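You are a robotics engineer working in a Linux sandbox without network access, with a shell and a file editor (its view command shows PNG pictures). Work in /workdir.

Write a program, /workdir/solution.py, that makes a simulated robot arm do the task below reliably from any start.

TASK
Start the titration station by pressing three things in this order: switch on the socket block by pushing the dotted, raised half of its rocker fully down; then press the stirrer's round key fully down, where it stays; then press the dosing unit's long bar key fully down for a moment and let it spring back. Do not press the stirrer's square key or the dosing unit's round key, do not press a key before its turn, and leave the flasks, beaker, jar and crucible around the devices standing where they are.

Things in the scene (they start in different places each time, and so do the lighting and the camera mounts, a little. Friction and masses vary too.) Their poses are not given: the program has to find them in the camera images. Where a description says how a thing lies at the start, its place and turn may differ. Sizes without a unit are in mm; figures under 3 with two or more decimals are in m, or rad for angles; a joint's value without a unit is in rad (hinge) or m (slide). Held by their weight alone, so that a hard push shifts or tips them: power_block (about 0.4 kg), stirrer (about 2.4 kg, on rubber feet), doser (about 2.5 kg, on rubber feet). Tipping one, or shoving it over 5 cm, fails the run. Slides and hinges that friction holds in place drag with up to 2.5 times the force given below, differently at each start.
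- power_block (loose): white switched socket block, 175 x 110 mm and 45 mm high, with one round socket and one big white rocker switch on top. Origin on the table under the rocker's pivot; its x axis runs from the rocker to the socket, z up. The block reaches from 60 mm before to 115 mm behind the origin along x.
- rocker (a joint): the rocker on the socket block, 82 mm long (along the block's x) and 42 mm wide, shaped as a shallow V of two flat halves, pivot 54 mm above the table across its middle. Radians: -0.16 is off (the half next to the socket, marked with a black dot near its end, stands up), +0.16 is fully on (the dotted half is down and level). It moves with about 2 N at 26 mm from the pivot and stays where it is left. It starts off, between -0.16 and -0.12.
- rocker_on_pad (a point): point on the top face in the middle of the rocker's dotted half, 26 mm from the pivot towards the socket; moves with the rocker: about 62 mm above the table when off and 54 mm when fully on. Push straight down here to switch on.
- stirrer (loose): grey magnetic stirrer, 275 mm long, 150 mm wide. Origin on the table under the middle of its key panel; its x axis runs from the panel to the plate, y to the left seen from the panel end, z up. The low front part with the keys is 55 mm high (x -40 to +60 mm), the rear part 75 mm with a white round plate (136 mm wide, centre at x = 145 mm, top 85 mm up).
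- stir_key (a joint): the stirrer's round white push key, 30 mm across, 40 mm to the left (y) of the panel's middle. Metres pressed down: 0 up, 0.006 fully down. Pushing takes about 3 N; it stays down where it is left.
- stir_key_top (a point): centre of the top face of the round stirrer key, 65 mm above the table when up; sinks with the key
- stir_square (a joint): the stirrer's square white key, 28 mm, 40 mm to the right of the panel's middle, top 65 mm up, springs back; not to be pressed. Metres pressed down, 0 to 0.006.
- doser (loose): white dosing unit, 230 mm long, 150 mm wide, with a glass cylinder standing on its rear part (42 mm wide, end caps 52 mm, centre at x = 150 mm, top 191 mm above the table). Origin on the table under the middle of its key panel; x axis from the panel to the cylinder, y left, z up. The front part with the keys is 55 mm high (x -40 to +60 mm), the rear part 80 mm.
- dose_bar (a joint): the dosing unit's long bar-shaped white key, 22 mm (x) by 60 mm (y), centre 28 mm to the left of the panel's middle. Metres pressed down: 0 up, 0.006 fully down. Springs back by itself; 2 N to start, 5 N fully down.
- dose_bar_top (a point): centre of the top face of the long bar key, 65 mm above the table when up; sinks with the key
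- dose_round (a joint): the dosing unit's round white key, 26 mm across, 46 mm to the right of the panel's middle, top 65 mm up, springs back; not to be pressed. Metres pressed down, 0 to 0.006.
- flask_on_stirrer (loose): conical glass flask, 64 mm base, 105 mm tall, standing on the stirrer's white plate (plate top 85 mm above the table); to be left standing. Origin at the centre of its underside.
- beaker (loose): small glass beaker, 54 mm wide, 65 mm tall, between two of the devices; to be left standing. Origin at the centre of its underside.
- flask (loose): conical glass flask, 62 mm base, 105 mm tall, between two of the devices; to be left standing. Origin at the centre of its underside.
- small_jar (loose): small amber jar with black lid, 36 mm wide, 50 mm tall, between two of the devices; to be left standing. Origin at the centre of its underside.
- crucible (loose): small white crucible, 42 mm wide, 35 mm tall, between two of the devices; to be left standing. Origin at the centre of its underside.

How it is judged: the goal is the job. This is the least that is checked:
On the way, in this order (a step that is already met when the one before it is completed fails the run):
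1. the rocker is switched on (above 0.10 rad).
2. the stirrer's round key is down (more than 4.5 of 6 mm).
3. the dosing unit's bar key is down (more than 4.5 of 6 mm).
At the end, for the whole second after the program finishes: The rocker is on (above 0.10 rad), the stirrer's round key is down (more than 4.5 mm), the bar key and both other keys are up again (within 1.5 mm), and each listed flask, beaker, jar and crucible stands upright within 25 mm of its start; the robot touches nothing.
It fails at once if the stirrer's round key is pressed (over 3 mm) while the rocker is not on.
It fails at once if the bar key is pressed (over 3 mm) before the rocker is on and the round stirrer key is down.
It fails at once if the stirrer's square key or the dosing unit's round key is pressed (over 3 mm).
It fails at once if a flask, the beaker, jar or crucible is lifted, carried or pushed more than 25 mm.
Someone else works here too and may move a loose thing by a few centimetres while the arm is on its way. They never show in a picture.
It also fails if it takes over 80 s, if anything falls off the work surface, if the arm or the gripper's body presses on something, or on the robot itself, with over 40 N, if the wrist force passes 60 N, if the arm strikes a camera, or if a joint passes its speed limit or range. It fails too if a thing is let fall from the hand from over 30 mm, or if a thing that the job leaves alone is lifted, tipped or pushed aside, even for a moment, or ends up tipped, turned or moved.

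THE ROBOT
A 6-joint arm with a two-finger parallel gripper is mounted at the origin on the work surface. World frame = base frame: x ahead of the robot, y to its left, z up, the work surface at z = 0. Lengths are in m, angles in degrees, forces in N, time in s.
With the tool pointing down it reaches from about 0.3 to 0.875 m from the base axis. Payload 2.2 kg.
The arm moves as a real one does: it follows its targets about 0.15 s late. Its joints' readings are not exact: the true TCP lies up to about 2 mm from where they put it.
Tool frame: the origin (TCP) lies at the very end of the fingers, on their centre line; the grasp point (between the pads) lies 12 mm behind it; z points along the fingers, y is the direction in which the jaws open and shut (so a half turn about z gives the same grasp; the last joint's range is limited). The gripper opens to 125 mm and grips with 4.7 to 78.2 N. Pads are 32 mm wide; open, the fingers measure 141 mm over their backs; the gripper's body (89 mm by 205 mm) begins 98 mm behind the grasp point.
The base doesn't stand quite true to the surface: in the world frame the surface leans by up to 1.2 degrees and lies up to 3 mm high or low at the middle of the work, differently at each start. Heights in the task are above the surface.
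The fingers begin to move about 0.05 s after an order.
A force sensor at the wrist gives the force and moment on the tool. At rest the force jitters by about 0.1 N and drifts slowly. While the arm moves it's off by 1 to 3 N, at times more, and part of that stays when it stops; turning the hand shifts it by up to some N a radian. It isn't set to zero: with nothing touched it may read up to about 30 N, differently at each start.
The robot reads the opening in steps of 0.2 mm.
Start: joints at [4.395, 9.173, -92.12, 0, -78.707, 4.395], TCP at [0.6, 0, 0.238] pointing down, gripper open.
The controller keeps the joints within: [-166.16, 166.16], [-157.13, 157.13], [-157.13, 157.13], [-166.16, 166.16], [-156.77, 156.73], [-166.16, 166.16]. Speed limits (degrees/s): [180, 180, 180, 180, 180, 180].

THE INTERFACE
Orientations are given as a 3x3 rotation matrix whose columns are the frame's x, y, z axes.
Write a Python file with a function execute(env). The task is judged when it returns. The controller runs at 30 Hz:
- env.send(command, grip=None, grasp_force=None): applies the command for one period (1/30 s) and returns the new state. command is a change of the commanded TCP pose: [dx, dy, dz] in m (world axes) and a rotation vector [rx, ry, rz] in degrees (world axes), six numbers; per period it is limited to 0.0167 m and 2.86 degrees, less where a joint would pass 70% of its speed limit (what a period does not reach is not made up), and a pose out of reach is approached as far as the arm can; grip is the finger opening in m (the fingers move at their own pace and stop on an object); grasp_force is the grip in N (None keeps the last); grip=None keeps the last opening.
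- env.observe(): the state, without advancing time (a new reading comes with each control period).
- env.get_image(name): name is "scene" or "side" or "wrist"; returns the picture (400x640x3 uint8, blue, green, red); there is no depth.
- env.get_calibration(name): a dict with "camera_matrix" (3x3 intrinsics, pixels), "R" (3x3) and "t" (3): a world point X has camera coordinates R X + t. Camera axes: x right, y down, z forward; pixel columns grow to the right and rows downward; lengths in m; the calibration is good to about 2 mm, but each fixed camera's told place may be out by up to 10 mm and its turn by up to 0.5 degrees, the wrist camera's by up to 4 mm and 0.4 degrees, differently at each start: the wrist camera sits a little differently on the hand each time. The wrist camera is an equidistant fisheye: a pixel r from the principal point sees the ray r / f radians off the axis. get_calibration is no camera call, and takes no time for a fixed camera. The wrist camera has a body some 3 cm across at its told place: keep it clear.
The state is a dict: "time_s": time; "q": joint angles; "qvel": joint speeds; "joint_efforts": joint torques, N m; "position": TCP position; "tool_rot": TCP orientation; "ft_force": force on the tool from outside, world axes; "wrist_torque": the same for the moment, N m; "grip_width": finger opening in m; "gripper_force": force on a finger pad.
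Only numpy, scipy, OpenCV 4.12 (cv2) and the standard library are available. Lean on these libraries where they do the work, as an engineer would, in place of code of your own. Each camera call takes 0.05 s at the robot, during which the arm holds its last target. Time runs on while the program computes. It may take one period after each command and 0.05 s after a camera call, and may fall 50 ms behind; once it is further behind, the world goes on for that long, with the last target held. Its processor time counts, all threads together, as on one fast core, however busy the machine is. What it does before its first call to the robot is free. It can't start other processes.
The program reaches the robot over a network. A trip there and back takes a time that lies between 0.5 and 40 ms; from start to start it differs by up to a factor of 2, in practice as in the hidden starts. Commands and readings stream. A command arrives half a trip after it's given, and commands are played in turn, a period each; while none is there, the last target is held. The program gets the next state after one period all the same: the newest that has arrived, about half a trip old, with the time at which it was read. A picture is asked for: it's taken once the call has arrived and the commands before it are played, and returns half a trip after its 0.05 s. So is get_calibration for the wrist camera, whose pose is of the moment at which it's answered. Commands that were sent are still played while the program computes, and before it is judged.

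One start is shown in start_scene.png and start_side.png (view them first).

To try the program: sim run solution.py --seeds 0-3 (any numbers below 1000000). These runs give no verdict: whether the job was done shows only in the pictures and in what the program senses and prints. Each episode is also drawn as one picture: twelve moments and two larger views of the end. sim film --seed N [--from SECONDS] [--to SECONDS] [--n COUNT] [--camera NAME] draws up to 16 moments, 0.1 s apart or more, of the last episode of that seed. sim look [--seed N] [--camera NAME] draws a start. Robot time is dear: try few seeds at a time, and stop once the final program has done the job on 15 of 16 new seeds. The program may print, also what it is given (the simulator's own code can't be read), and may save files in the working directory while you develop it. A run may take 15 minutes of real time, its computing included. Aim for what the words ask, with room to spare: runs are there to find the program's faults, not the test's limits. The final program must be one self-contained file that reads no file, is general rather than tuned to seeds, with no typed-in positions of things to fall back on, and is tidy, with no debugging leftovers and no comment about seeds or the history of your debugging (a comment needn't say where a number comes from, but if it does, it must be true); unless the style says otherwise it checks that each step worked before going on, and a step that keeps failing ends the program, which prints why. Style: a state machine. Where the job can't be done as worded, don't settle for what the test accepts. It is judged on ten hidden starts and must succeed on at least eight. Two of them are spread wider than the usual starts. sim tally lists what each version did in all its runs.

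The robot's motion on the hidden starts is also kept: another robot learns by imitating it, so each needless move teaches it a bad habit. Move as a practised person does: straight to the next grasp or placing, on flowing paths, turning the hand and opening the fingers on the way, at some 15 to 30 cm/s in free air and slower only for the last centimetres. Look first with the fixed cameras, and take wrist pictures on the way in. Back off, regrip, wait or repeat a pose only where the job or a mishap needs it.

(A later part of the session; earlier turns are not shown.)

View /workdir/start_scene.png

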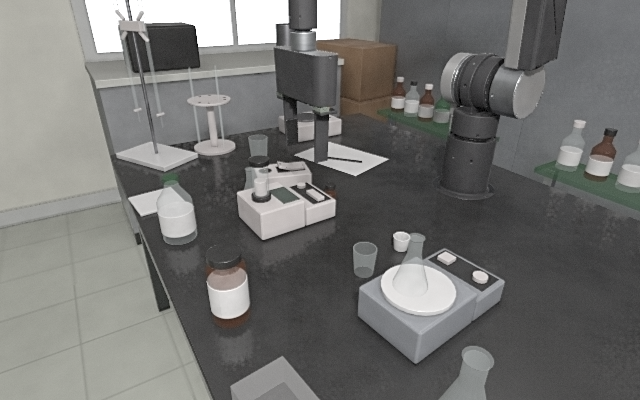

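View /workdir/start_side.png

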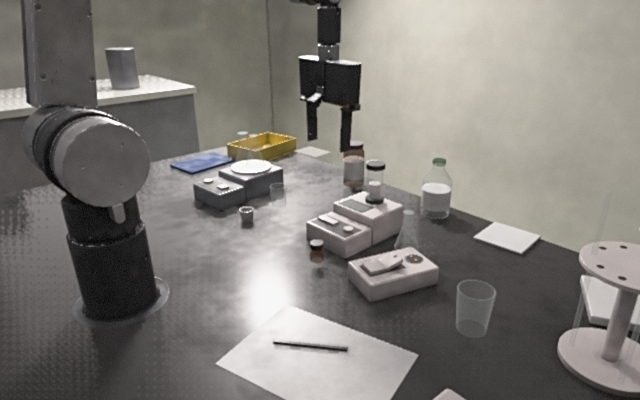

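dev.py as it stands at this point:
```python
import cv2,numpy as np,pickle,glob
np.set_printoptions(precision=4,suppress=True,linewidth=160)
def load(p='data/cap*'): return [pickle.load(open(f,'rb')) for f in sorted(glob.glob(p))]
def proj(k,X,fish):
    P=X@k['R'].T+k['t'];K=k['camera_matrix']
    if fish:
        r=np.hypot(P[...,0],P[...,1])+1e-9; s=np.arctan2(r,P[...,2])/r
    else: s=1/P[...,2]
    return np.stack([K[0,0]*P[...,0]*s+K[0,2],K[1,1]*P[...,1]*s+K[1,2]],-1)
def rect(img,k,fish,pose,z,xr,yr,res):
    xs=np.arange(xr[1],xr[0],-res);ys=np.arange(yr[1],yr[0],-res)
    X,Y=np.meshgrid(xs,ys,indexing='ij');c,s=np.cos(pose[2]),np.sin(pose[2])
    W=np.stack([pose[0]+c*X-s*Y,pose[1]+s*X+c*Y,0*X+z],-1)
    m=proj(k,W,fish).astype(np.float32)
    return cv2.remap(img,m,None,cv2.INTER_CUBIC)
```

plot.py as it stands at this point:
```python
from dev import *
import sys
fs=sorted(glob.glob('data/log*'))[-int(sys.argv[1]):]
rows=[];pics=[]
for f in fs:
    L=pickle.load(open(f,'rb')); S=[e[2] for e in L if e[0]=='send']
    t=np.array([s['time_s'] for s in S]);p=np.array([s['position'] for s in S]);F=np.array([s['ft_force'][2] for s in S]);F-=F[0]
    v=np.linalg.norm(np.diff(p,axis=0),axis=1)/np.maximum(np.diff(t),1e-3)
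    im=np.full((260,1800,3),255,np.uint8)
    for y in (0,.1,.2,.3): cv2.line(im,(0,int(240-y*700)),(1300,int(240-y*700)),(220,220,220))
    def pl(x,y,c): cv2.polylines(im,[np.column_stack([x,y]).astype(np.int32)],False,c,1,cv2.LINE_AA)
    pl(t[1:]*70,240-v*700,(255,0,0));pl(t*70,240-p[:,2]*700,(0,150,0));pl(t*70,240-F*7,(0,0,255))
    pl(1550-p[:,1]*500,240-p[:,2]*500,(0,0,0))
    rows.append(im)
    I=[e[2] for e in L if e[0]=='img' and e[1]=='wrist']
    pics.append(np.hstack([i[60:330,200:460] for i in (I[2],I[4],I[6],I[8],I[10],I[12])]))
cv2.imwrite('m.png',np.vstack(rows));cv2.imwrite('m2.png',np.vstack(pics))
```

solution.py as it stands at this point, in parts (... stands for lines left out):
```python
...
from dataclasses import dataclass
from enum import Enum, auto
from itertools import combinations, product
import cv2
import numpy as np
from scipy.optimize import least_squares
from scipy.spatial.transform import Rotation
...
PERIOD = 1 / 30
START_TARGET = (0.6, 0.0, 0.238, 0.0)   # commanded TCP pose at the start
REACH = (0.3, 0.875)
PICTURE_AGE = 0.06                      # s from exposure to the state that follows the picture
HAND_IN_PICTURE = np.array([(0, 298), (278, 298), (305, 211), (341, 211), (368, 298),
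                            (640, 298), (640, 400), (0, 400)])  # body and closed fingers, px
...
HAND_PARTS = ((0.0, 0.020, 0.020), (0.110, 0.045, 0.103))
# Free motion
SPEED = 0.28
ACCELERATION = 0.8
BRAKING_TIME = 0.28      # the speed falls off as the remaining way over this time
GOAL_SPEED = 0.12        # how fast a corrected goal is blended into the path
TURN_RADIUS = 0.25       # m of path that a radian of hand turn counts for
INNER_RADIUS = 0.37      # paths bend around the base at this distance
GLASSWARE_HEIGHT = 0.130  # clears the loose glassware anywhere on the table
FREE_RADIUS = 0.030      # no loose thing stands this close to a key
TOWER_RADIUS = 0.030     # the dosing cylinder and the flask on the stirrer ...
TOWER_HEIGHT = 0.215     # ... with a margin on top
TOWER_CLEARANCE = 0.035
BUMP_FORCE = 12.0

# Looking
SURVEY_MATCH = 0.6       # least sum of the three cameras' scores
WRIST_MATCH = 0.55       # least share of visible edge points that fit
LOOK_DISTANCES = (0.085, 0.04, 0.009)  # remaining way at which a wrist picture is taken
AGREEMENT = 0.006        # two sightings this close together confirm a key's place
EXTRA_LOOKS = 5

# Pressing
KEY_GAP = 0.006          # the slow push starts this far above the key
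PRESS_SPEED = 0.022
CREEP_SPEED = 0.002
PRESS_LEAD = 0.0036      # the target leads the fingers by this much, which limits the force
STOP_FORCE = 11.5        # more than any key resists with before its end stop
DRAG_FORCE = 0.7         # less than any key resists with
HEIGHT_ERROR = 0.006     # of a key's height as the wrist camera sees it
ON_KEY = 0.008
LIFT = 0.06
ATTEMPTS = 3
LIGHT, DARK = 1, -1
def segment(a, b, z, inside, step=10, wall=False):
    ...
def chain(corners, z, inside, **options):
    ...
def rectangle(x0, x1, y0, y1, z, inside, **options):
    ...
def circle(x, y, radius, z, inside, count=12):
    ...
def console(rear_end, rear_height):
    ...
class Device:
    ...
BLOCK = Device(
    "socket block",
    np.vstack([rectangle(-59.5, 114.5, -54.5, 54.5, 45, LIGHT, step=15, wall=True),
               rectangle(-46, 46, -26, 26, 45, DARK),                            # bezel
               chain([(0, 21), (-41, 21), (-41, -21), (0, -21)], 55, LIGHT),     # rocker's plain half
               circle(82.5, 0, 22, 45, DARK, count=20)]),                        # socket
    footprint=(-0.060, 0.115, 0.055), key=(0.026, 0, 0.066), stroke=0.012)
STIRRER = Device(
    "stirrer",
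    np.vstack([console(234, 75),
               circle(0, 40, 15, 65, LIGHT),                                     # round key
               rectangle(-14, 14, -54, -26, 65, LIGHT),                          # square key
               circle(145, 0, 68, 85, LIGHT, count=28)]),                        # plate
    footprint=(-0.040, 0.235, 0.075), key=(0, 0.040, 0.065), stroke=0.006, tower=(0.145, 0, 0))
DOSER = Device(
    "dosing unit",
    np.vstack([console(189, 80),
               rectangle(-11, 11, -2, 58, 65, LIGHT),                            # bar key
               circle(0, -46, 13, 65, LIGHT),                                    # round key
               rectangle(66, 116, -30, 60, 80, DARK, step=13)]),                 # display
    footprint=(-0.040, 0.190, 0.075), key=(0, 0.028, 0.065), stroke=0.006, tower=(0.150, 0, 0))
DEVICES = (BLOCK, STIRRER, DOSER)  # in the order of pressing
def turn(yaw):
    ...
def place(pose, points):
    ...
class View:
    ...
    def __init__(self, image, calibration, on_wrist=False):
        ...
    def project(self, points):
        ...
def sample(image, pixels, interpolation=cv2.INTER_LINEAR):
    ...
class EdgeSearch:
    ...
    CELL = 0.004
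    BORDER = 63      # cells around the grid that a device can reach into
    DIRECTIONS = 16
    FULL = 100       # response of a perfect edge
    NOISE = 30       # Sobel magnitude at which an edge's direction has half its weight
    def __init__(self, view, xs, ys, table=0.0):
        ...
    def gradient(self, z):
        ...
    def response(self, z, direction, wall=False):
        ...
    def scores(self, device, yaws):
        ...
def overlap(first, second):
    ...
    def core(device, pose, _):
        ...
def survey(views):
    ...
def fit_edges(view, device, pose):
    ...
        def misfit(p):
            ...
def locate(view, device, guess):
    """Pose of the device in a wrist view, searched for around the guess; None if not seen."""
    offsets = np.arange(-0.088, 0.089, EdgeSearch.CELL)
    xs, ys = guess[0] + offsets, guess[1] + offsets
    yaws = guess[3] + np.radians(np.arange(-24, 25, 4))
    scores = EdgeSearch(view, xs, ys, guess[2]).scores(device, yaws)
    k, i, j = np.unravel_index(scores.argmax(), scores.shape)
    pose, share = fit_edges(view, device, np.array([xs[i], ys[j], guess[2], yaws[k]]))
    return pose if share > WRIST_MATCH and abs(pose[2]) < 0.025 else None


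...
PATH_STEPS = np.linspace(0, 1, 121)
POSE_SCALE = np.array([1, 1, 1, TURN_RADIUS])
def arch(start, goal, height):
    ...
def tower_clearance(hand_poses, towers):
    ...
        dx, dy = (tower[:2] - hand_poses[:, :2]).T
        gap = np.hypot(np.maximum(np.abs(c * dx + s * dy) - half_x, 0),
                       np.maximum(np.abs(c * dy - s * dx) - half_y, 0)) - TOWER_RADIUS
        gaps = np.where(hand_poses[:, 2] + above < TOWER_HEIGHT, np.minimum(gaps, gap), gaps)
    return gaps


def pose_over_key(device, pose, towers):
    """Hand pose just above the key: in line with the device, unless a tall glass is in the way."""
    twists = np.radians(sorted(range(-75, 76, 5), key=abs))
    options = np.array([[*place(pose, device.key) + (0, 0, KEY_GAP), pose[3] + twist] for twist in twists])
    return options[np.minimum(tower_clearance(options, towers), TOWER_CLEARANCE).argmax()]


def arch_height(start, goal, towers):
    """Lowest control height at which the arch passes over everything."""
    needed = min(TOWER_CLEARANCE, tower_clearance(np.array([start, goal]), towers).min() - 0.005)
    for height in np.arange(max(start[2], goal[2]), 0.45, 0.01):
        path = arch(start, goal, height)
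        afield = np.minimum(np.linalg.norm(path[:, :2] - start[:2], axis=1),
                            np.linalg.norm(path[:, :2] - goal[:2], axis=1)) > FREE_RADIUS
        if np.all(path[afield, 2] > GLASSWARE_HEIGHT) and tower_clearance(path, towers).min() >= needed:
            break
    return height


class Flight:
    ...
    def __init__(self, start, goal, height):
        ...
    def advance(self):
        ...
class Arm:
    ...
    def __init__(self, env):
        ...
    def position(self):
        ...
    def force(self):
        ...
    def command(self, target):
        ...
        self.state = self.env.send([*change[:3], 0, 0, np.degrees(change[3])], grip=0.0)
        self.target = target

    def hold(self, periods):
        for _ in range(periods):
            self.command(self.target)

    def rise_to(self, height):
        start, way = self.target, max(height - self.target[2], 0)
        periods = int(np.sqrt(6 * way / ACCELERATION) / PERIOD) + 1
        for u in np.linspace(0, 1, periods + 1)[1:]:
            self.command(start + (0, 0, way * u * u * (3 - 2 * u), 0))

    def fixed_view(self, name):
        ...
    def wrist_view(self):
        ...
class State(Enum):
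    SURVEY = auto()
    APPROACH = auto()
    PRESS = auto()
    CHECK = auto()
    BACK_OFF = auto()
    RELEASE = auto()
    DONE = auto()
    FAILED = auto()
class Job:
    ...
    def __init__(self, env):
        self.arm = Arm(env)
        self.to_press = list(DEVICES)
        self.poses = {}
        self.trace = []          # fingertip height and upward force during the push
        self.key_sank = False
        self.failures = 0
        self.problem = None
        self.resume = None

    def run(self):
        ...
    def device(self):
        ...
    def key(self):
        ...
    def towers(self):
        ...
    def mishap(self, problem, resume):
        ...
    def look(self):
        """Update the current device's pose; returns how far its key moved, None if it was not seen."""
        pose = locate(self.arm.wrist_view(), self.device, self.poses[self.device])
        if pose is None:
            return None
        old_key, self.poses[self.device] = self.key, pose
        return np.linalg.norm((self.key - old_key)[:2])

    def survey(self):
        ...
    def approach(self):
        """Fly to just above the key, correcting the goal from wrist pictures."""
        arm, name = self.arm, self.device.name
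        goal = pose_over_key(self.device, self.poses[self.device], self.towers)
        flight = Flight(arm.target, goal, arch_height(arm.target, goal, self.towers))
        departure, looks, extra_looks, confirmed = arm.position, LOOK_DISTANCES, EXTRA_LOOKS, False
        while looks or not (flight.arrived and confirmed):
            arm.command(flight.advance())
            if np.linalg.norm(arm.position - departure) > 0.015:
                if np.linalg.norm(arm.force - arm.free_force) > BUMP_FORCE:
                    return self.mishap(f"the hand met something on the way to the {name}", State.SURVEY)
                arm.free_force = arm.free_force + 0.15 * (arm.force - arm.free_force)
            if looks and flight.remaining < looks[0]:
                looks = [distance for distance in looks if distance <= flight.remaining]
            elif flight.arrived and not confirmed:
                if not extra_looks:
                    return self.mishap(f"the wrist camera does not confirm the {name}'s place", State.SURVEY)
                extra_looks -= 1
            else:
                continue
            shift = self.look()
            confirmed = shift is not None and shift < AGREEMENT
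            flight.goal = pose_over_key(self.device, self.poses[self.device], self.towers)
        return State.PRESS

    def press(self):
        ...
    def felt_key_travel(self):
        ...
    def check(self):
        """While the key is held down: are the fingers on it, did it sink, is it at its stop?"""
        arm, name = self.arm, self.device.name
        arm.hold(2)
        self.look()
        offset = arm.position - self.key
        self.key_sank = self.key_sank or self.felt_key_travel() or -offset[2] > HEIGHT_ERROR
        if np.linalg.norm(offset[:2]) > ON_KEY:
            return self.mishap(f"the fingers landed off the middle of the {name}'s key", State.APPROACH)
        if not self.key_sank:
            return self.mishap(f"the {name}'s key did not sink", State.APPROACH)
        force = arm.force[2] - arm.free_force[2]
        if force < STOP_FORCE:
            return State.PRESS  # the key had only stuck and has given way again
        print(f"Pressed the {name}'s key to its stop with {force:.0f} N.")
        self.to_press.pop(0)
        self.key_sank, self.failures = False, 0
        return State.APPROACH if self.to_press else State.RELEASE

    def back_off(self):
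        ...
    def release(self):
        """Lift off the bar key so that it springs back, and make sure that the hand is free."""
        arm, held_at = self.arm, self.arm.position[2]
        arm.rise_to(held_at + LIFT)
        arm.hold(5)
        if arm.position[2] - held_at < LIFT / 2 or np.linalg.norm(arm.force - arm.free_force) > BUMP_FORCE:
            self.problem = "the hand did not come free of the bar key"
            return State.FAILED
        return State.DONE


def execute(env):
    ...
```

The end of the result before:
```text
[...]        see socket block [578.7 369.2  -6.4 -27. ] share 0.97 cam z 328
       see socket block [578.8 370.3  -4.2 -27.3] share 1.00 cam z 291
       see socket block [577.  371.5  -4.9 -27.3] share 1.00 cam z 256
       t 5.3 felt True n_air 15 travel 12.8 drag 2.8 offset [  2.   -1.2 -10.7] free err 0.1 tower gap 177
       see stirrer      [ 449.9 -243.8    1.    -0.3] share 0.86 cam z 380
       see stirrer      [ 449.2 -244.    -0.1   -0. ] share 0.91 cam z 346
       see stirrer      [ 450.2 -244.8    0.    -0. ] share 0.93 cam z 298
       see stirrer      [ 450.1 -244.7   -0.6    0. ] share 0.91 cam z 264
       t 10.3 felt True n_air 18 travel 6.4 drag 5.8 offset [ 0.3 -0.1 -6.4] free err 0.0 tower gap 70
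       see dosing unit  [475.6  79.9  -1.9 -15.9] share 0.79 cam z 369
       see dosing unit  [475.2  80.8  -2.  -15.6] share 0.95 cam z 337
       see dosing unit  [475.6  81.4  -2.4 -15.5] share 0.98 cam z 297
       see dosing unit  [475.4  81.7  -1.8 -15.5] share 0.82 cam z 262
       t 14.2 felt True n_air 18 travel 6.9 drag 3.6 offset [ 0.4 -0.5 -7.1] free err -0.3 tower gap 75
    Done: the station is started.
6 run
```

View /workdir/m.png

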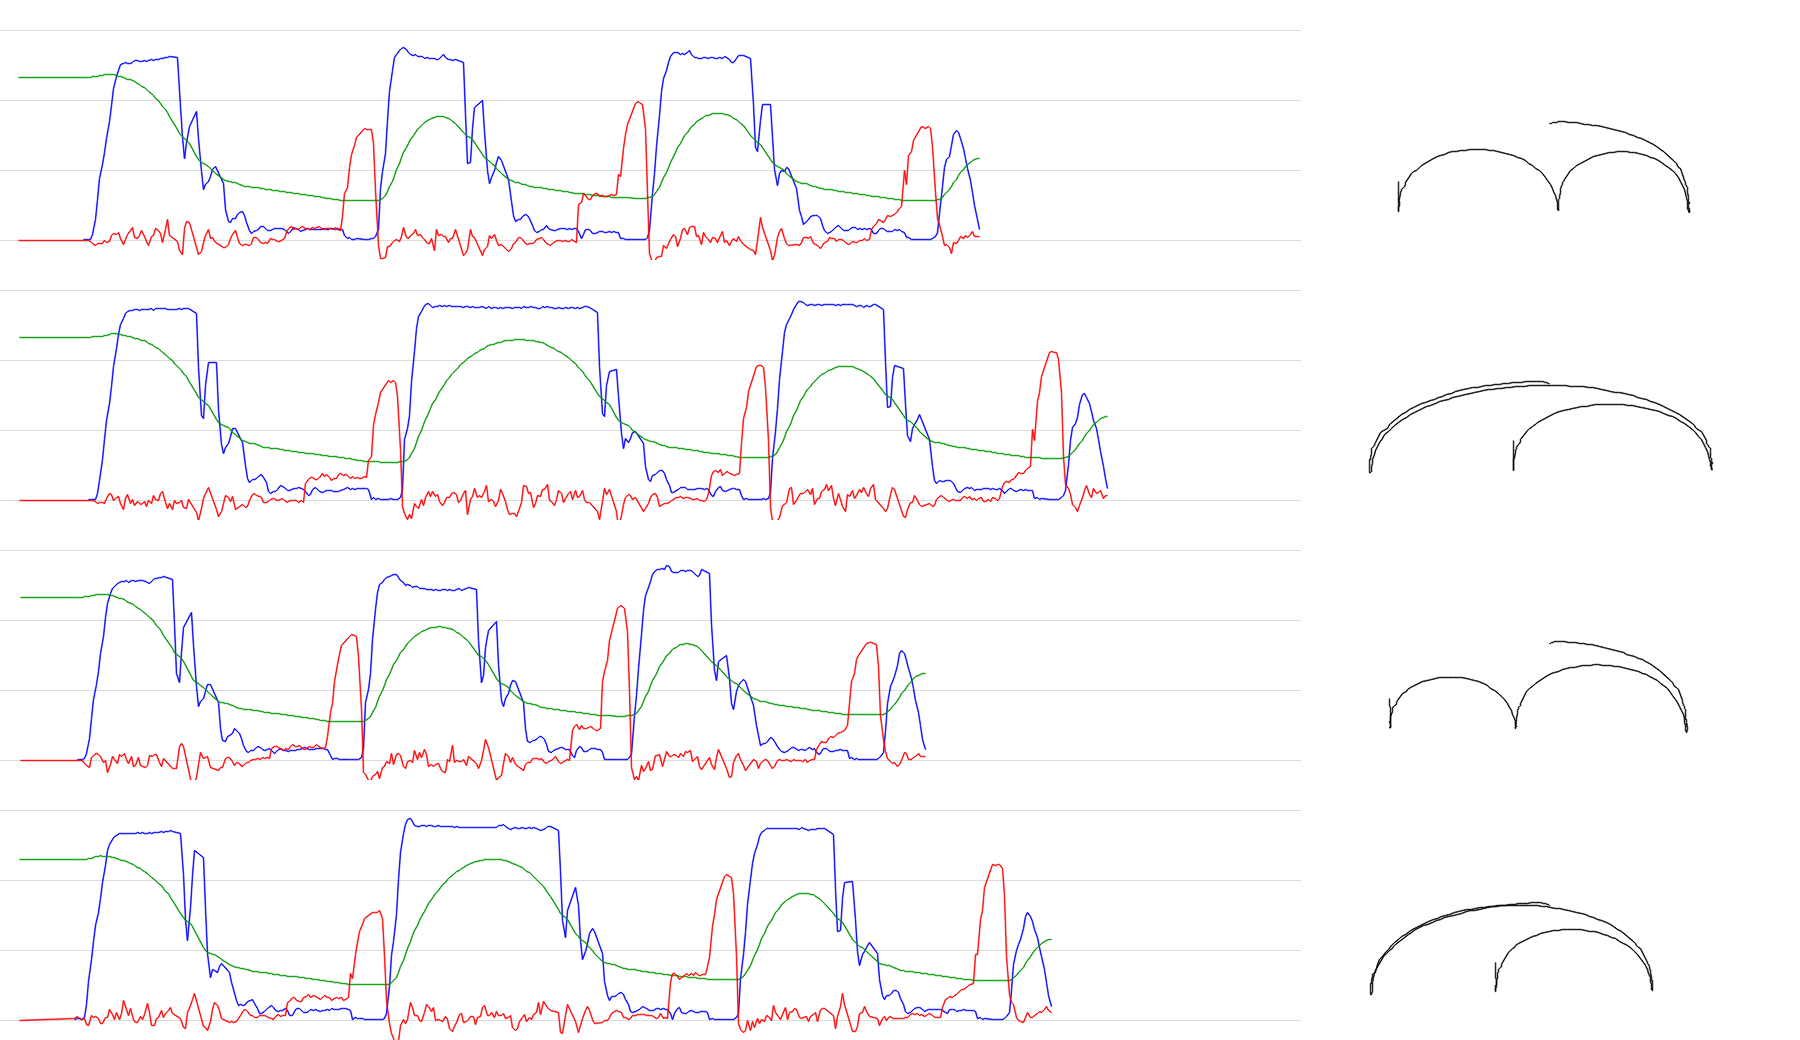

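```bash
cd /workdir; python3 - <<'E'
s=open('solution.py').read()
def rep(a,b):
    global s
    assert s.count(a)==1,a
    s=s.replace(a,b)
rep('''def pose_over_key(device, pose, towers):
    """Hand pose just above the key: in line with the device, unless a tall glass is in the way."""
    twists = np.radians(sorted(range(-75, 76, 5), key=abs))
    options = np.array([[*place(pose, device.key) + (0, 0, KEY_GAP), pose[3] + twist] for twist in twists])
    return options[np.minimum(tower_clearance(options, towers), TOWER_CLEARANCE).argmax()]
''','''def pose_over_key(device, pose, towers, twist=0.0):
    """Hand pose just above the key, and its twist against the device.

    The given twist is kept unless another one gains clearance from a tall glass.
    """
    twists = np.radians(np.arange(-75, 76, 5))
    point = place(pose, device.key) + (0, 0, KEY_GAP)
    options = np.column_stack([np.tile(point, (len(twists), 1)), pose[3] + twists])
    merit = np.minimum(tower_clearance(options, towers), TOWER_CLEARANCE) - TWIST_COST * np.abs(twists - twist)
    return options[merit.argmax()], twists[merit.argmax()]
''')
rep("        goal = pose_over_key(","        goal, twist = pose_over_key(")
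rep("flight.goal = pose_over_key(self.device, self.poses[self.device], self.towers)","flight.goal, twist = pose_over_key(self.device, self.poses[self.device], self.towers, twist)")
rep('''GLASSWARE_HEIGHT = 0.130  # clears the loose glassware anywhere on the table
FREE_RADIUS = 0.030      # no loose thing stands this close to a key
TOWER_RADIUS = 0.030     # the dosing cylinder and the flask on the stirrer ...
TOWER_HEIGHT = 0.215     # ... with a margin on top
TOWER_CLEARANCE = 0.035
''','''SAFE_HEIGHT = 0.135      # clears the loose glassware anywhere on the table
FREE_RADIUS = 0.030      # no loose thing stands this close to a key
TOWER_RADIUS = 0.030     # towers are the dosing cylinder and the flask on the stirrer
TOWER_HEIGHT = 0.225     # with a margin on top
TOWER_CLEARANCE = 0.050
TWIST_COST = 0.02        # m of clearance that a radian of extra hand turn must gain
''')
rep("> GLASSWARE_HEIGHT","> SAFE_HEIGHT")
rep("abs(pose[2]) < 0.025","abs(pose[2]) < TABLE_ERROR")
rep("LOOK_DISTANCES =","TABLE_ERROR = 0.03       # a fit that puts the table further off than this is false\nLOOK_DISTANCES =")
open('solution.py','w').write(s)
E
cat > t4.py <<'E'
from dev import *
import solution as S
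_fit=S.fit_edges; last=[0]
def fit(*a):
    r=_fit(*a); last[0]=r[1]; return r
S.fit_edges=fit
def views(L):
    cal={e[1]:e[2] for e in L if e[0]=='cal'}; im={}
    for e in L:
        if e[0]=='img': im.setdefault(e[1],e[2])
    return [S.View(im[c],cal[c],c=='wrist') for c in ('scene','side','wrist')]
for f in sorted(glob.glob('data/log*')+glob.glob('old/log*'))[int(__import__('sys').argv[1]):]:
    L=pickle.load(open(f,'rb')); V=views(L); P=S.survey(V); out=[]
    S.SURVEY_MATCH=0
    for sub in ((0,1),(0,2),(1,2)):
        Q=S.survey([V[i] for i in sub]); out.append([int(1e3*np.linalg.norm((Q[d]-P[d])[:2])) for d in S.DEVICES])
    wrong=[]
    for d in S.DEVICES:
        for e in S.DEVICES:
            if e is not d:
                S.locate(V[2],d,P[e]); wrong.append(round(float(last[0]),2))
    print(out,'wrong-device shares',wrong)
E
python3 t4.py 0
cat > t5.py <<'E'
import solution as S, numpy as np, cv2
from itertools import combinations
rng=np.random.default_rng(0)
def box(d,p):
    x0,x1,h=d.footprint;c=S.place(p,[(x0+x1)/2,0,0]);return tuple(c[:2]*1e3),((x1-x0)*1e3+4,h*2e3+4),np.degrees(p[3])
res=[]
while len(res)<1500:
    P={}
    for d in S.DEVICES:
        b=rng.uniform(-.95,.95);r=rng.uniform(.4,.72);P[d]=np.array([r*np.cos(b),r*np.sin(b),0,b*.5+rng.uniform(-.7,.7)])
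    if any(cv2.rotatedRectangleIntersection(box(a,P[a]),box(b,P[b]))[0] for a,b in combinations(P,2)): continue
    T=[S.place(p,d.tower) for d,p in P.items() if d.tower]; st=np.array(S.START_TARGET)
    for d in S.DEVICES:
        g,tw=S.pose_over_key(d,P[d],T);h=S.arch_height(st,g,T);path=S.arch(st,g,h)
        res.append((S.tower_clearance(path,T).min(),h,path[:,2].max(),abs(tw),np.hypot(*path[:,:2].T).min())); st=g-[0,0,.016,0]
res=np.array(res);print('gap,height,apex,twist,minr');print(np.percentile(res,[0,1,5,50,95,99,100],axis=0).round(3))
E
python3 t5.py
```

```text
[[5, 4, 11], [0, 4, 0], [0, 0, 0]] wrong-device shares [0.45, 0.45, 0.36, 0.53, 0.33, 0.59]
[[16, 14, 16], [0, 0, 0], [0, 0, 0]] wrong-device shares [0.28, 0.43, 0.31, 0.59, 0.29, 0.5]
[[8, 4, 4], [0, 4, 0], [0, 0, 0]] wrong-device shares [0.46, 0.44, 0.3, 0.51, 0.27, 0.58]
[[17, 25, 25], [0, 0, 0], [4, 0, 0]] wrong-device shares [0.41, 0.54, 0.28, 0.51, 0.32, 0.59]
[[17, 11, 4], [0, 0, 0], [0, 0, 0]] wrong-device shares [0.33, 0.47, 0.37, 0.5, 0.42, 0.5]
[[14, 12, 14], [0, 0, 0], [0, 12, 0]] wrong-device shares [0.32, 0.4, 0.48, 0.57, 0.27, 0.44]
[[17, 11, 12], [0, 0, 0], [0, 0, 0]] wrong-device shares [0.33, 0.53, 0.23, 0.55, 0.25, 0.54]
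[[8, 12, 12], [4, 0, 0], [0, 0, 0]] wrong-device shares [0.4, 0.35, 0.24, 0.54, 0.31, 0.65]
[[5, 8, 8], [0, 0, 0], [0, 0, 0]] wrong-device shares [0.29, 0.44, 0.43, 0.55, 0.32, 0.49]
[[16, 5, 4], [0, 4, 0], [0, 0, 0]] wrong-device shares [0.35, 0.43, 0.18, 0.51, 0.3, 0.42]
[[0, 4, 4], [20, 24, 14], [8, 21, 21]] wrong-device shares [0.29, 0.24, 0.25, 0.28, 0.23, 0.33]
[[12, 4, 5], [0, 0, 16], [0, 4, 4]] wrong-device shares [0.29, 0.34, 0.35, 0.36, 0.44, 0.25]
gap,height,apex,twist,minr
[[0.006 0.181 0.152 0.    0.37 ]
 [0.039 0.191 0.159 0.    0.37 ]
 [0.05  0.201 0.167 0.    0.381]
 [0.07  0.241 0.238 0.    0.499]
 [0.276 0.331 0.264 0.    0.604]
 [0.406 0.381 0.302 0.349 0.658]
 [0.574 0.441 0.347 0.96  0.703]]
```

```bash
cd /workdir; sed -i 's/^WRIST_MATCH = 0.55 /WRIST_MATCH = 0.6  /' solution.py; cat > inject.py <<'E'

_s2=survey; _n={'survey':0}
def survey(v):
    P=_s2(v); _n['survey']+=1
    if _n['survey']==1: P={d:p+[0.035,-0.035,0,0.2] for d,p in P.items()}
    return P
_loc=locate
def locate(view,d,g):
    q=_loc(view,d,g); k=_n[d.name]=_n.get(d.name,0)+1
    if q is None: return q
    if d is BLOCK and k<=2: return q+[-0.02,0.03,0,0.1]      # moved just before the last look
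    if d is STIRRER and k<=3: return q+np.append(turn(q[3])@[-0.004,-0.03,0],0)   # moved after the last look
    if d is DOSER and _n['survey']==1: return None            # lost: forces a new survey
    return q
E
cat solution.py devwrap.py inject.py logwrap.py > run_inj.py; sim run run_inj.py --seeds 12-13 | grep -v pkl; python3 plot.py 2
```

View /workdir/m.png

```text
seed 12: ran (24.64 s, 1.27 s of it while the program computed)
  peaks (forces smoothed over 0.04 s; joint_speed as a share of its limit): {'wrist_N': 20.61, 'joint_speed': 0.19}
  printed:
       survey [[504.0, -384.0, 0.0], [560.0, -4.0, 5.0], [512.0, 332.0, 20.0]]
       see socket block [ 508.9 -375.    11.6   -0.4] share 1.00 cam z 372
       see socket block [ 509.  -378.2    9.7   -0.2] share 1.00 cam z 336
       see socket block [ 508.9 -378.    10.8   -0.3] share 0.95 cam z 308
       see socket block [ 508.9 -378.6    8.1    0.1] share 0.92 cam z 293
       see socket block [ 506.7 -378.5    7.9    0.1] share 0.96 cam z 265
       t 6.4 felt True n_air 25 travel 13.3 drag 2.1 offset [  2.3   0.6 -14.2] free err -0.1 tower gap 287
    Pressed the socket block's key to its stop with 15 N.
       see stirrer      [561.3  -7.8   7.2   5.1] share 0.91 cam z 378
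       see stirrer      [561.4  -5.7   6.4   5.2] share 0.90 cam z 334
       see stirrer      [561.6  -5.9   7.    5.2] share 0.89 cam z 304
       see stirrer      [561.2  -5.5   5.5   5.2] share 0.88 cam z 263
       t 11.0 felt False n_air 30 travel 0.5 drag 0.3 offset [ -0.8 -30.6 -12.8] free err 0.1 tower gap 74
    Attempt 1 failed: the fingers landed off the middle of the stirrer's key.
       see stirrer      [561.7  -5.7   6.1   5.2] share 0.89 cam z 320
       see stirrer      [561.3  -6.2   6.1   5.2] share 0.89 cam z 320
       see stirrer      [561.5  -5.6   6.8   5.2] share 0.90 cam z 303
       see stirrer      [561.4  -5.3   6.7   5.1] share 0.95 cam z 267
    Pressed the stirrer's key to its stop with 20 N.
       see dosing unit  [510.9 328.2   2.3  19.7] share 0.89 cam z 368
       see dosing unit  [510.1 327.3   3.4  19.6] share 0.90 cam z 340
       see dosing unit  [510.3 328.8   3.   19.8] share 0.91 cam z 297
       see dosing unit  [510.1 328.9   2.1  19.8] share 0.90 cam z 283
       see dosing unit  [510.3 329.    2.3  19.8] share 0.91 cam z 280
       see dosing unit  [510.3 329.    2.3  19.9] share 0.92 cam z 278
       see dosing unit  [510.3 328.9   2.1  19.9] share 0.89 cam z 278
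       see dosing unit  [510.2 328.9   2.   19.9] share 0.89 cam z 278
    Attempt 1 failed: the wrist camera does not confirm the dosing unit's place.
       survey [[496.0, -372.0, 0.0], [560.0, -8.0, 5.0], [512.0, 328.0, 20.0]]
       see dosing unit  [511.  328.3   5.3  20. ] share 0.92 cam z 399
       see dosing unit  [509.9 328.4   2.4  19.8] share 0.86 cam z 350
       see dosing unit  [510.8 328.8   3.8  19.9] share 0.90 cam z 302
       see dosing unit  [509.8 328.3   2.5  19.9] share 0.80 cam z 263
       t 22.5 felt True n_air 25 travel 6.6 drag 3.6 offset [ 1.2  0.5 -9.9] free err 0.0 tower gap 74
    Pressed the dosing unit's key to its stop with 17 N.
    Done: the station is started.
seed 13: ran (24.17 s, 1.23 s of it while the program computed)
  peaks (forces smoothed over 0.04 s; joint_speed as a share of its limit): {'wrist_N': 19.56, 'joint_speed': 0.18}
  printed:
       survey [[504.0, -304.0, -5.0], [540.0, -4.0, 10.0], [472.0, 340.0, 20.0]]
       see socket block [ 507.9 -299.     2.6   -4.7] share 0.98 cam z 378
       see socket block [ 507.9 -299.9    2.5   -4.6] share 1.00 cam z 332
       see socket block [ 507.5 -300.     2.4   -4.5] share 0.97 cam z 299
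       see socket block [ 507.4 -299.7    0.9   -4.5] share 1.00 cam z 283
       see socket block [ 505.4 -299.5    1.    -4.5] share 0.96 cam z 260
       t 6.1 felt True n_air 21 travel 12.5 drag 2.6 offset [  2.1  -0.2 -13.3] free err 0.2 tower gap 219
    Pressed the socket block's key to its stop with 17 N.
       see stirrer      [540.9  -9.3   3.6  11.7] share 0.96 cam z 378
       see stirrer      [541.   -6.6   3.   12. ] share 0.97 cam z 333
       see stirrer      [540.7  -6.4   3.2  12. ] share 0.94 cam z 299
       see stirrer      [539.5  -6.    1.7  11.9] share 0.79 cam z 262
       t 10.4 felt False n_air 27 travel 0.4 drag 0.0 offset [  3.6 -30.7 -10. ] free err -0.2 tower gap 73
    Attempt 1 failed: the fingers landed off the middle of the stirrer's key.
       see stirrer      [540.7  -6.4   2.9  12. ] share 0.92 cam z 319
       see stirrer      [540.4  -6.    2.4  12. ] share 0.98 cam z 319
       see stirrer      [540.4  -6.3   3.3  12. ] share 0.90 cam z 297
       see stirrer      [540.   -6.    3.6  12.1] share 0.96 cam z 267
    Pressed the stirrer's key to its stop with 18 N.
       see dosing unit  [477.7 332.9   8.7  22. ] share 0.88 cam z 370
       see dosing unit  [475.9 334.8   6.2  22.2] share 0.87 cam z 339
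       see dosing unit  [476.3 336.    7.3  22. ] share 0.85 cam z 297
       see dosing unit  [475.7 335.8   7.3  22.2] share 0.92 cam z 284
       see dosing unit  [475.9 335.9   7.3  22. ] share 0.85 cam z 280
       see dosing unit  [476.  336.    7.4  22.2] share 0.84 cam z 278
       see dosing unit  [475.8 335.9   7.   22.2] share 0.87 cam z 278
       see dosing unit  [475.8 335.9   7.   22.1] share 0.91 cam z 278
    Attempt 1 failed: the wrist camera does not confirm the dosing unit's place.
       survey [[508.0, -304.0, -5.0], [540.0, -8.0, 10.0], [476.0, 336.0, 20.0]]
       see dosing unit  [476.6 335.    6.7  22.3] share 0.93 cam z 396
       see dosing unit  [475.5 334.5   8.   22.2] share 0.85 cam z 351
       see dosing unit  [476.2 335.7   7.6  22.2] share 0.80 cam z 306
       see dosing unit  [475.8 335.9   7.4  22. ] share 0.77 cam z 269
       t 22.0 felt True n_air 22 travel 6.8 drag 3.6 offset [ 0.3 -0.1 -8.9] free err 0.0 tower gap 75
    Pressed the dosing unit's key to its stop with 18 N.
    Done: the station is started.
seed 12 drawn, picture: /workdir/pics/film_18_12.png
seed 13 drawn, picture: /workdir/pics/film_18_13.png
2 run
```

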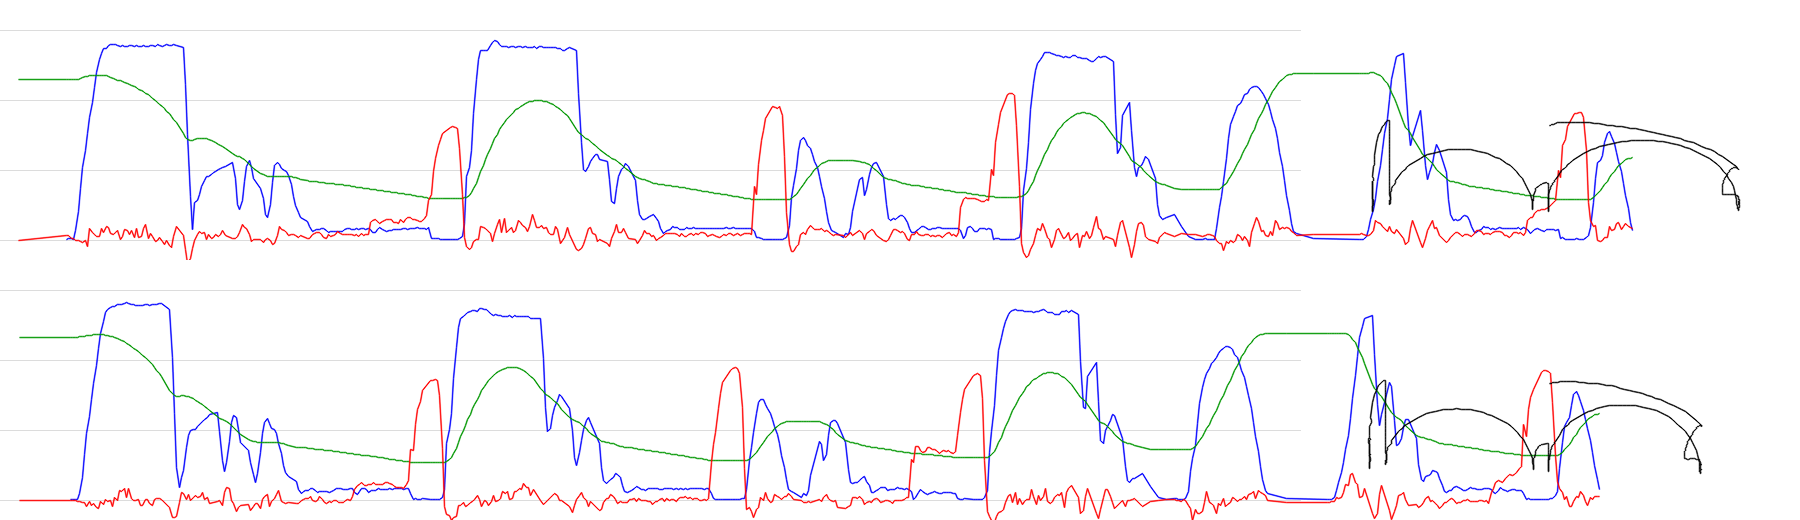

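```bash
cd /workdir; python3 - <<'E'
s=open('solution.py').read()
def rep(a,b):
    global s
    assert s.count(a)==1,a
    s=s.replace(a,b)
rep("self.key_sank = self.key_sank or self.felt_key_travel() or -offset[2] > HEIGHT_ERROR","self.key_gave_way = self.key_gave_way or self.felt_key_travel()")
rep("if not self.key_sank:","if not self.key_gave_way and offset[2] > -HEIGHT_ERROR:")
rep("        self.key_sank = False\n","        self.key_gave_way = False  # kept over attempts, since a key may stay down\n")
rep("self.key_sank, self.failures","self.key_gave_way, self.failures")
rep("        self.trace = []          # fingertip","        self.trace = []            # fingertip")
a=s.index("        departure, looks, extra_looks"); b=s.index("        return State.PRESS\n\n    def press")
s=s[:a]+'''        departure, planned_looks, extra_looks = arm.position, LOOK_DISTANCES, 0
        confirmed = False
        while not (flight.arrived and confirmed):
            arm.command(flight.advance())
            has_lifted_off = np.linalg.norm(arm.position - departure) > LIFT_OFF
            if has_lifted_off and arm.bumped():
                return self.mishap(f"the hand met something on the way to the {name}", State.SURVEY)
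            if flight.arrived and not confirmed:
                extra_looks += 1
                if extra_looks > EXTRA_LOOKS:
                    return self.mishap(f"the wrist camera does not confirm the {name}'s place", State.SURVEY)
            elif not planned_looks or flight.remaining > planned_looks[0]:
                continue
            planned_looks = [distance for distance in planned_looks if distance < flight.remaining]
            confirmed = self.look()
            flight.goal, twist = pose_over_key(self.device, self.poses[self.device], self.towers, twist)
'''+s[b:]
rep('''        """Update the current device's pose; returns how far its key moved, None if it was not seen."""
        pose = locate(self.arm.wrist_view(), self.device, self.poses[self.device])
        if pose is None:
            return None
        old_key, self.poses[self.device] = self.key, pose
        return np.linalg.norm((self.key - old_key)[:2])
''','''        """Update the current device's pose; true if its key is seen where it was expected."""
        pose = locate(self.arm.wrist_view(), self.device, self.poses[self.device])
        if pose is None:
            return False
        old_key, self.poses[self.device] = self.key, pose
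        shift = np.linalg.norm((self.key - old_key)[:2])
        if shift > MOVED:
            print(f"The {self.device.name}'s key is {shift * 1000:.0f} mm from where it was last seen.")
        return shift < AGREEMENT
''')
rep('''    def rise_to(''','''    def bumped(self):
        """Whether the force has jumped; in free air the sensor's slow drift is followed."""
        change = self.force - self.free_force
        if np.linalg.norm(change) > BUMP_FORCE:
            return True
        self.free_force = self.free_force + 0.15 * change
        return False

    def rise_to(''')
rep("or np.linalg.norm(arm.force - arm.free_force) > BUMP_FORCE:","or arm.bumped():")
rep("BUMP_FORCE = 12.0\n","LIFT_OFF = 0.015         # after this much way the fingers are off the last key\nBUMP_FORCE = 12.0\n")
rep("EXTRA_LOOKS = 5\n","MOVED = 0.020            # a key this far from its last sighting is reported\nEXTRA_LOOKS = 5\n")
open('solution.py','w').write(s)
E
sed -n '/^class Job/,$p' solution.py; sim run solution.py --seeds 100-103
```

```text
class Job:
    """State machine; each handler does one state's work and returns the next state."""

    def __init__(self, env):
        self.arm = Arm(env)
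        self.to_press = list(DEVICES)
        self.poses = {}
        self.trace = []            # fingertip height and upward force during the push
        self.key_gave_way = False  # kept over attempts, since a key may stay down
        self.failures = 0
        self.problem = None
        self.resume = None

    def run(self):
        handlers = {State.SURVEY: self.survey, State.APPROACH: self.approach, State.PRESS: self.press,
                    State.CHECK: self.check, State.BACK_OFF: self.back_off, State.RELEASE: self.release}
        state = State.SURVEY
        while state in handlers:
            state = handlers[state]()
        print("Done: the station is started." if state is State.DONE else f"Giving up: {self.problem}.")

    @property
    def device(self):
        return self.to_press[0]

    @property
    def key(self):
        return place(self.poses[self.device], self.device.key)

    @property
    def towers(self):
        return [place(pose, device.tower) for device, pose in self.poses.items() if device.tower]

    def mishap(self, problem, resume):
        print(f"Attempt {self.failures + 1} failed: {problem}.")
        self.failures += 1
        self.problem, self.resume = problem, resume
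        return State.BACK_OFF

    def look(self):
        """Update the current device's pose; true if its key is seen where it was expected."""
        pose = locate(self.arm.wrist_view(), self.device, self.poses[self.device])
        if pose is None:
            return False
        old_key, self.poses[self.device] = self.key, pose
        shift = np.linalg.norm((self.key - old_key)[:2])
        if shift > MOVED:
            print(f"The {self.device.name}'s key is {shift * 1000:.0f} mm from where it was last seen.")
        return shift < AGREEMENT

    def survey(self):
        """Find all devices while the fingers close."""
        views = [self.arm.fixed_view("scene"), self.arm.fixed_view("side"), self.arm.wrist_view()]
        self.arm.hold(1)
        self.poses.update(survey(views))
        missing = [device.name for device in DEVICES if device not in self.poses]
        if missing:
            return self.mishap("no camera shows the " + " and the ".join(missing), State.SURVEY)
        return State.APPROACH

    def approach(self):
        """Fly to just above the key, correcting the goal from wrist pictures."""
        arm, name = self.arm, self.device.name
        goal, twist = pose_over_key(self.device, self.poses[self.device], self.towers)
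        flight = Flight(arm.target, goal, arch_height(arm.target, goal, self.towers))
        departure, planned_looks, extra_looks = arm.position, LOOK_DISTANCES, 0
        confirmed = False
        while not (flight.arrived and confirmed):
            arm.command(flight.advance())
            has_lifted_off = np.linalg.norm(arm.position - departure) > LIFT_OFF
            if has_lifted_off and arm.bumped():
                return self.mishap(f"the hand met something on the way to the {name}", State.SURVEY)
            if flight.arrived and not confirmed:
                extra_looks += 1
                if extra_looks > EXTRA_LOOKS:
                    return self.mishap(f"the wrist camera does not confirm the {name}'s place", State.SURVEY)
            elif not planned_looks or flight.remaining > planned_looks[0]:
                continue
            planned_looks = [distance for distance in planned_looks if distance < flight.remaining]
            confirmed = self.look()
            flight.goal, twist = pose_over_key(self.device, self.poses[self.device], self.towers, twist)
        return State.PRESS

    def press(self):
        """Push straight down until the wrist feels the end stop."""
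        arm = self.arm
        lowest = self.key[2] - self.device.stroke - 2 * HEIGHT_ERROR
        self.trace = []
        while arm.force[2] - arm.free_force[2] < STOP_FORCE:
            if arm.target[2] < lowest:
                return self.mishap(f"the fingers met no end stop on the {self.device.name}", State.APPROACH)
            slack = PRESS_LEAD - (arm.position[2] - arm.target[2])
            arm.command(arm.target - (0, 0, np.clip(slack, CREEP_SPEED * PERIOD, PRESS_SPEED * PERIOD), 0))
            self.trace.append((arm.position[2], arm.force[2]))
        return State.CHECK

    def felt_key_travel(self):
        """Whether something gave way under the fingers along the stroke that ended here."""
        heights, forces = np.reshape(self.trace, (-1, 2)).T
        above_stop, stroke = heights - self.arm.position[2], self.device.stroke
        in_air = forces[above_stop > stroke + 0.002][-6:]
        on_key = forces[(above_stop > 0.25 * stroke) & (above_stop < 0.75 * stroke)]
        return len(in_air) > 0 and len(on_key) > 0 and np.median(on_key) - np.median(in_air) > DRAG_FORCE

    def check(self):
        """While the key is held down: are the fingers on it, did it sink, is it at its stop?"""
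        arm, name = self.arm, self.device.name
        arm.hold(2)
        self.look()
        offset = arm.position - self.key
        self.key_gave_way = self.key_gave_way or self.felt_key_travel()
        if np.linalg.norm(offset[:2]) > ON_KEY:
            return self.mishap(f"the fingers landed off the middle of the {name}'s key", State.APPROACH)
        if not self.key_gave_way and offset[2] > -HEIGHT_ERROR:
            return self.mishap(f"the {name}'s key did not sink", State.APPROACH)
        force = arm.force[2] - arm.free_force[2]
        if force < STOP_FORCE:
            return State.PRESS  # the key had only stuck and has given way again
        print(f"Pressed the {name}'s key to its stop with {force:.0f} N.")
        self.to_press.pop(0)
        self.key_gave_way, self.failures = False, 0
        return State.APPROACH if self.to_press else State.RELEASE

    def back_off(self):
        """Get clear after a mishap, high enough for a new survey if one is needed."""
        arm = self.arm
        arm.rise_to(START_TARGET[2] if self.resume is State.SURVEY else arm.target[2] + LIFT)
        arm.hold(6)
        arm.free_force = arm.force
        return self.resume if self.failures < ATTEMPTS else State.FAILED

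    def release(self):
        """Lift off the bar key so that it springs back, and make sure that the hand is free."""
        arm, held_at = self.arm, self.arm.position[2]
        arm.rise_to(held_at + LIFT)
        arm.hold(5)
        if arm.position[2] - held_at < LIFT / 2 or arm.bumped():
            self.problem = "the hand did not come free of the bar key"
            return State.FAILED
        return State.DONE


def execute(env):
    Job(env).run()
seed 100: ran (17.05 s, 0.87 s of it while the program computed)
  peaks (forces smoothed over 0.04 s; joint_speed as a share of its limit): {'wrist_N': 18.99, 'joint_speed': 0.17}
  printed:
    Pressed the socket block's key to its stop with 19 N.
    Pressed the stirrer's key to its stop with 14 N.
    Pressed the dosing unit's key to its stop with 17 N.
    Done: the station is started.
seed 101: ran (16.19 s, 0.84 s of it while the program computed)
  peaks (forces smoothed over 0.04 s; joint_speed as a share of its limit): {'wrist_N': 18.75, 'joint_speed': 0.17}
  printed:
    Pressed the socket block's key to its stop with 16 N.
    Pressed the stirrer's key to its stop with 16 N.
    Pressed the dosing unit's key to its stop with 18 N.
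    Done: the station is started.
seed 102: ran (15.2 s, 0.84 s of it while the program computed)
  peaks (forces smoothed over 0.04 s; joint_speed as a share of its limit): {'wrist_N': 19.79, 'joint_speed': 0.23}
  printed:
    Pressed the socket block's key to its stop with 19 N.
    Pressed the stirrer's key to its stop with 18 N.
    Pressed the dosing unit's key to its stop with 19 N.
    Done: the station is started.
seed 103: ran (17.47 s, 0.85 s of it while the program computed)
  peaks (forces smoothed over 0.04 s; joint_speed as a share of its limit): {'wrist_N': 20.58, 'joint_speed': 0.2}
  printed:
    Pressed the socket block's key to its stop with 16 N.
    Pressed the stirrer's key to its stop with 16 N.
    Pressed the dosing unit's key to its stop with 20 N.
    Done: the station is started.
seed 100 drawn, picture: /workdir/pics/film_22_100.png
seed 101 drawn, picture: /workdir/pics/film_22_101.png
seed 102 drawn, picture: /workdir/pics/film_22_102.png
seed 103 drawn, picture: /workdir/pics/film_22_103.png
4 run
```

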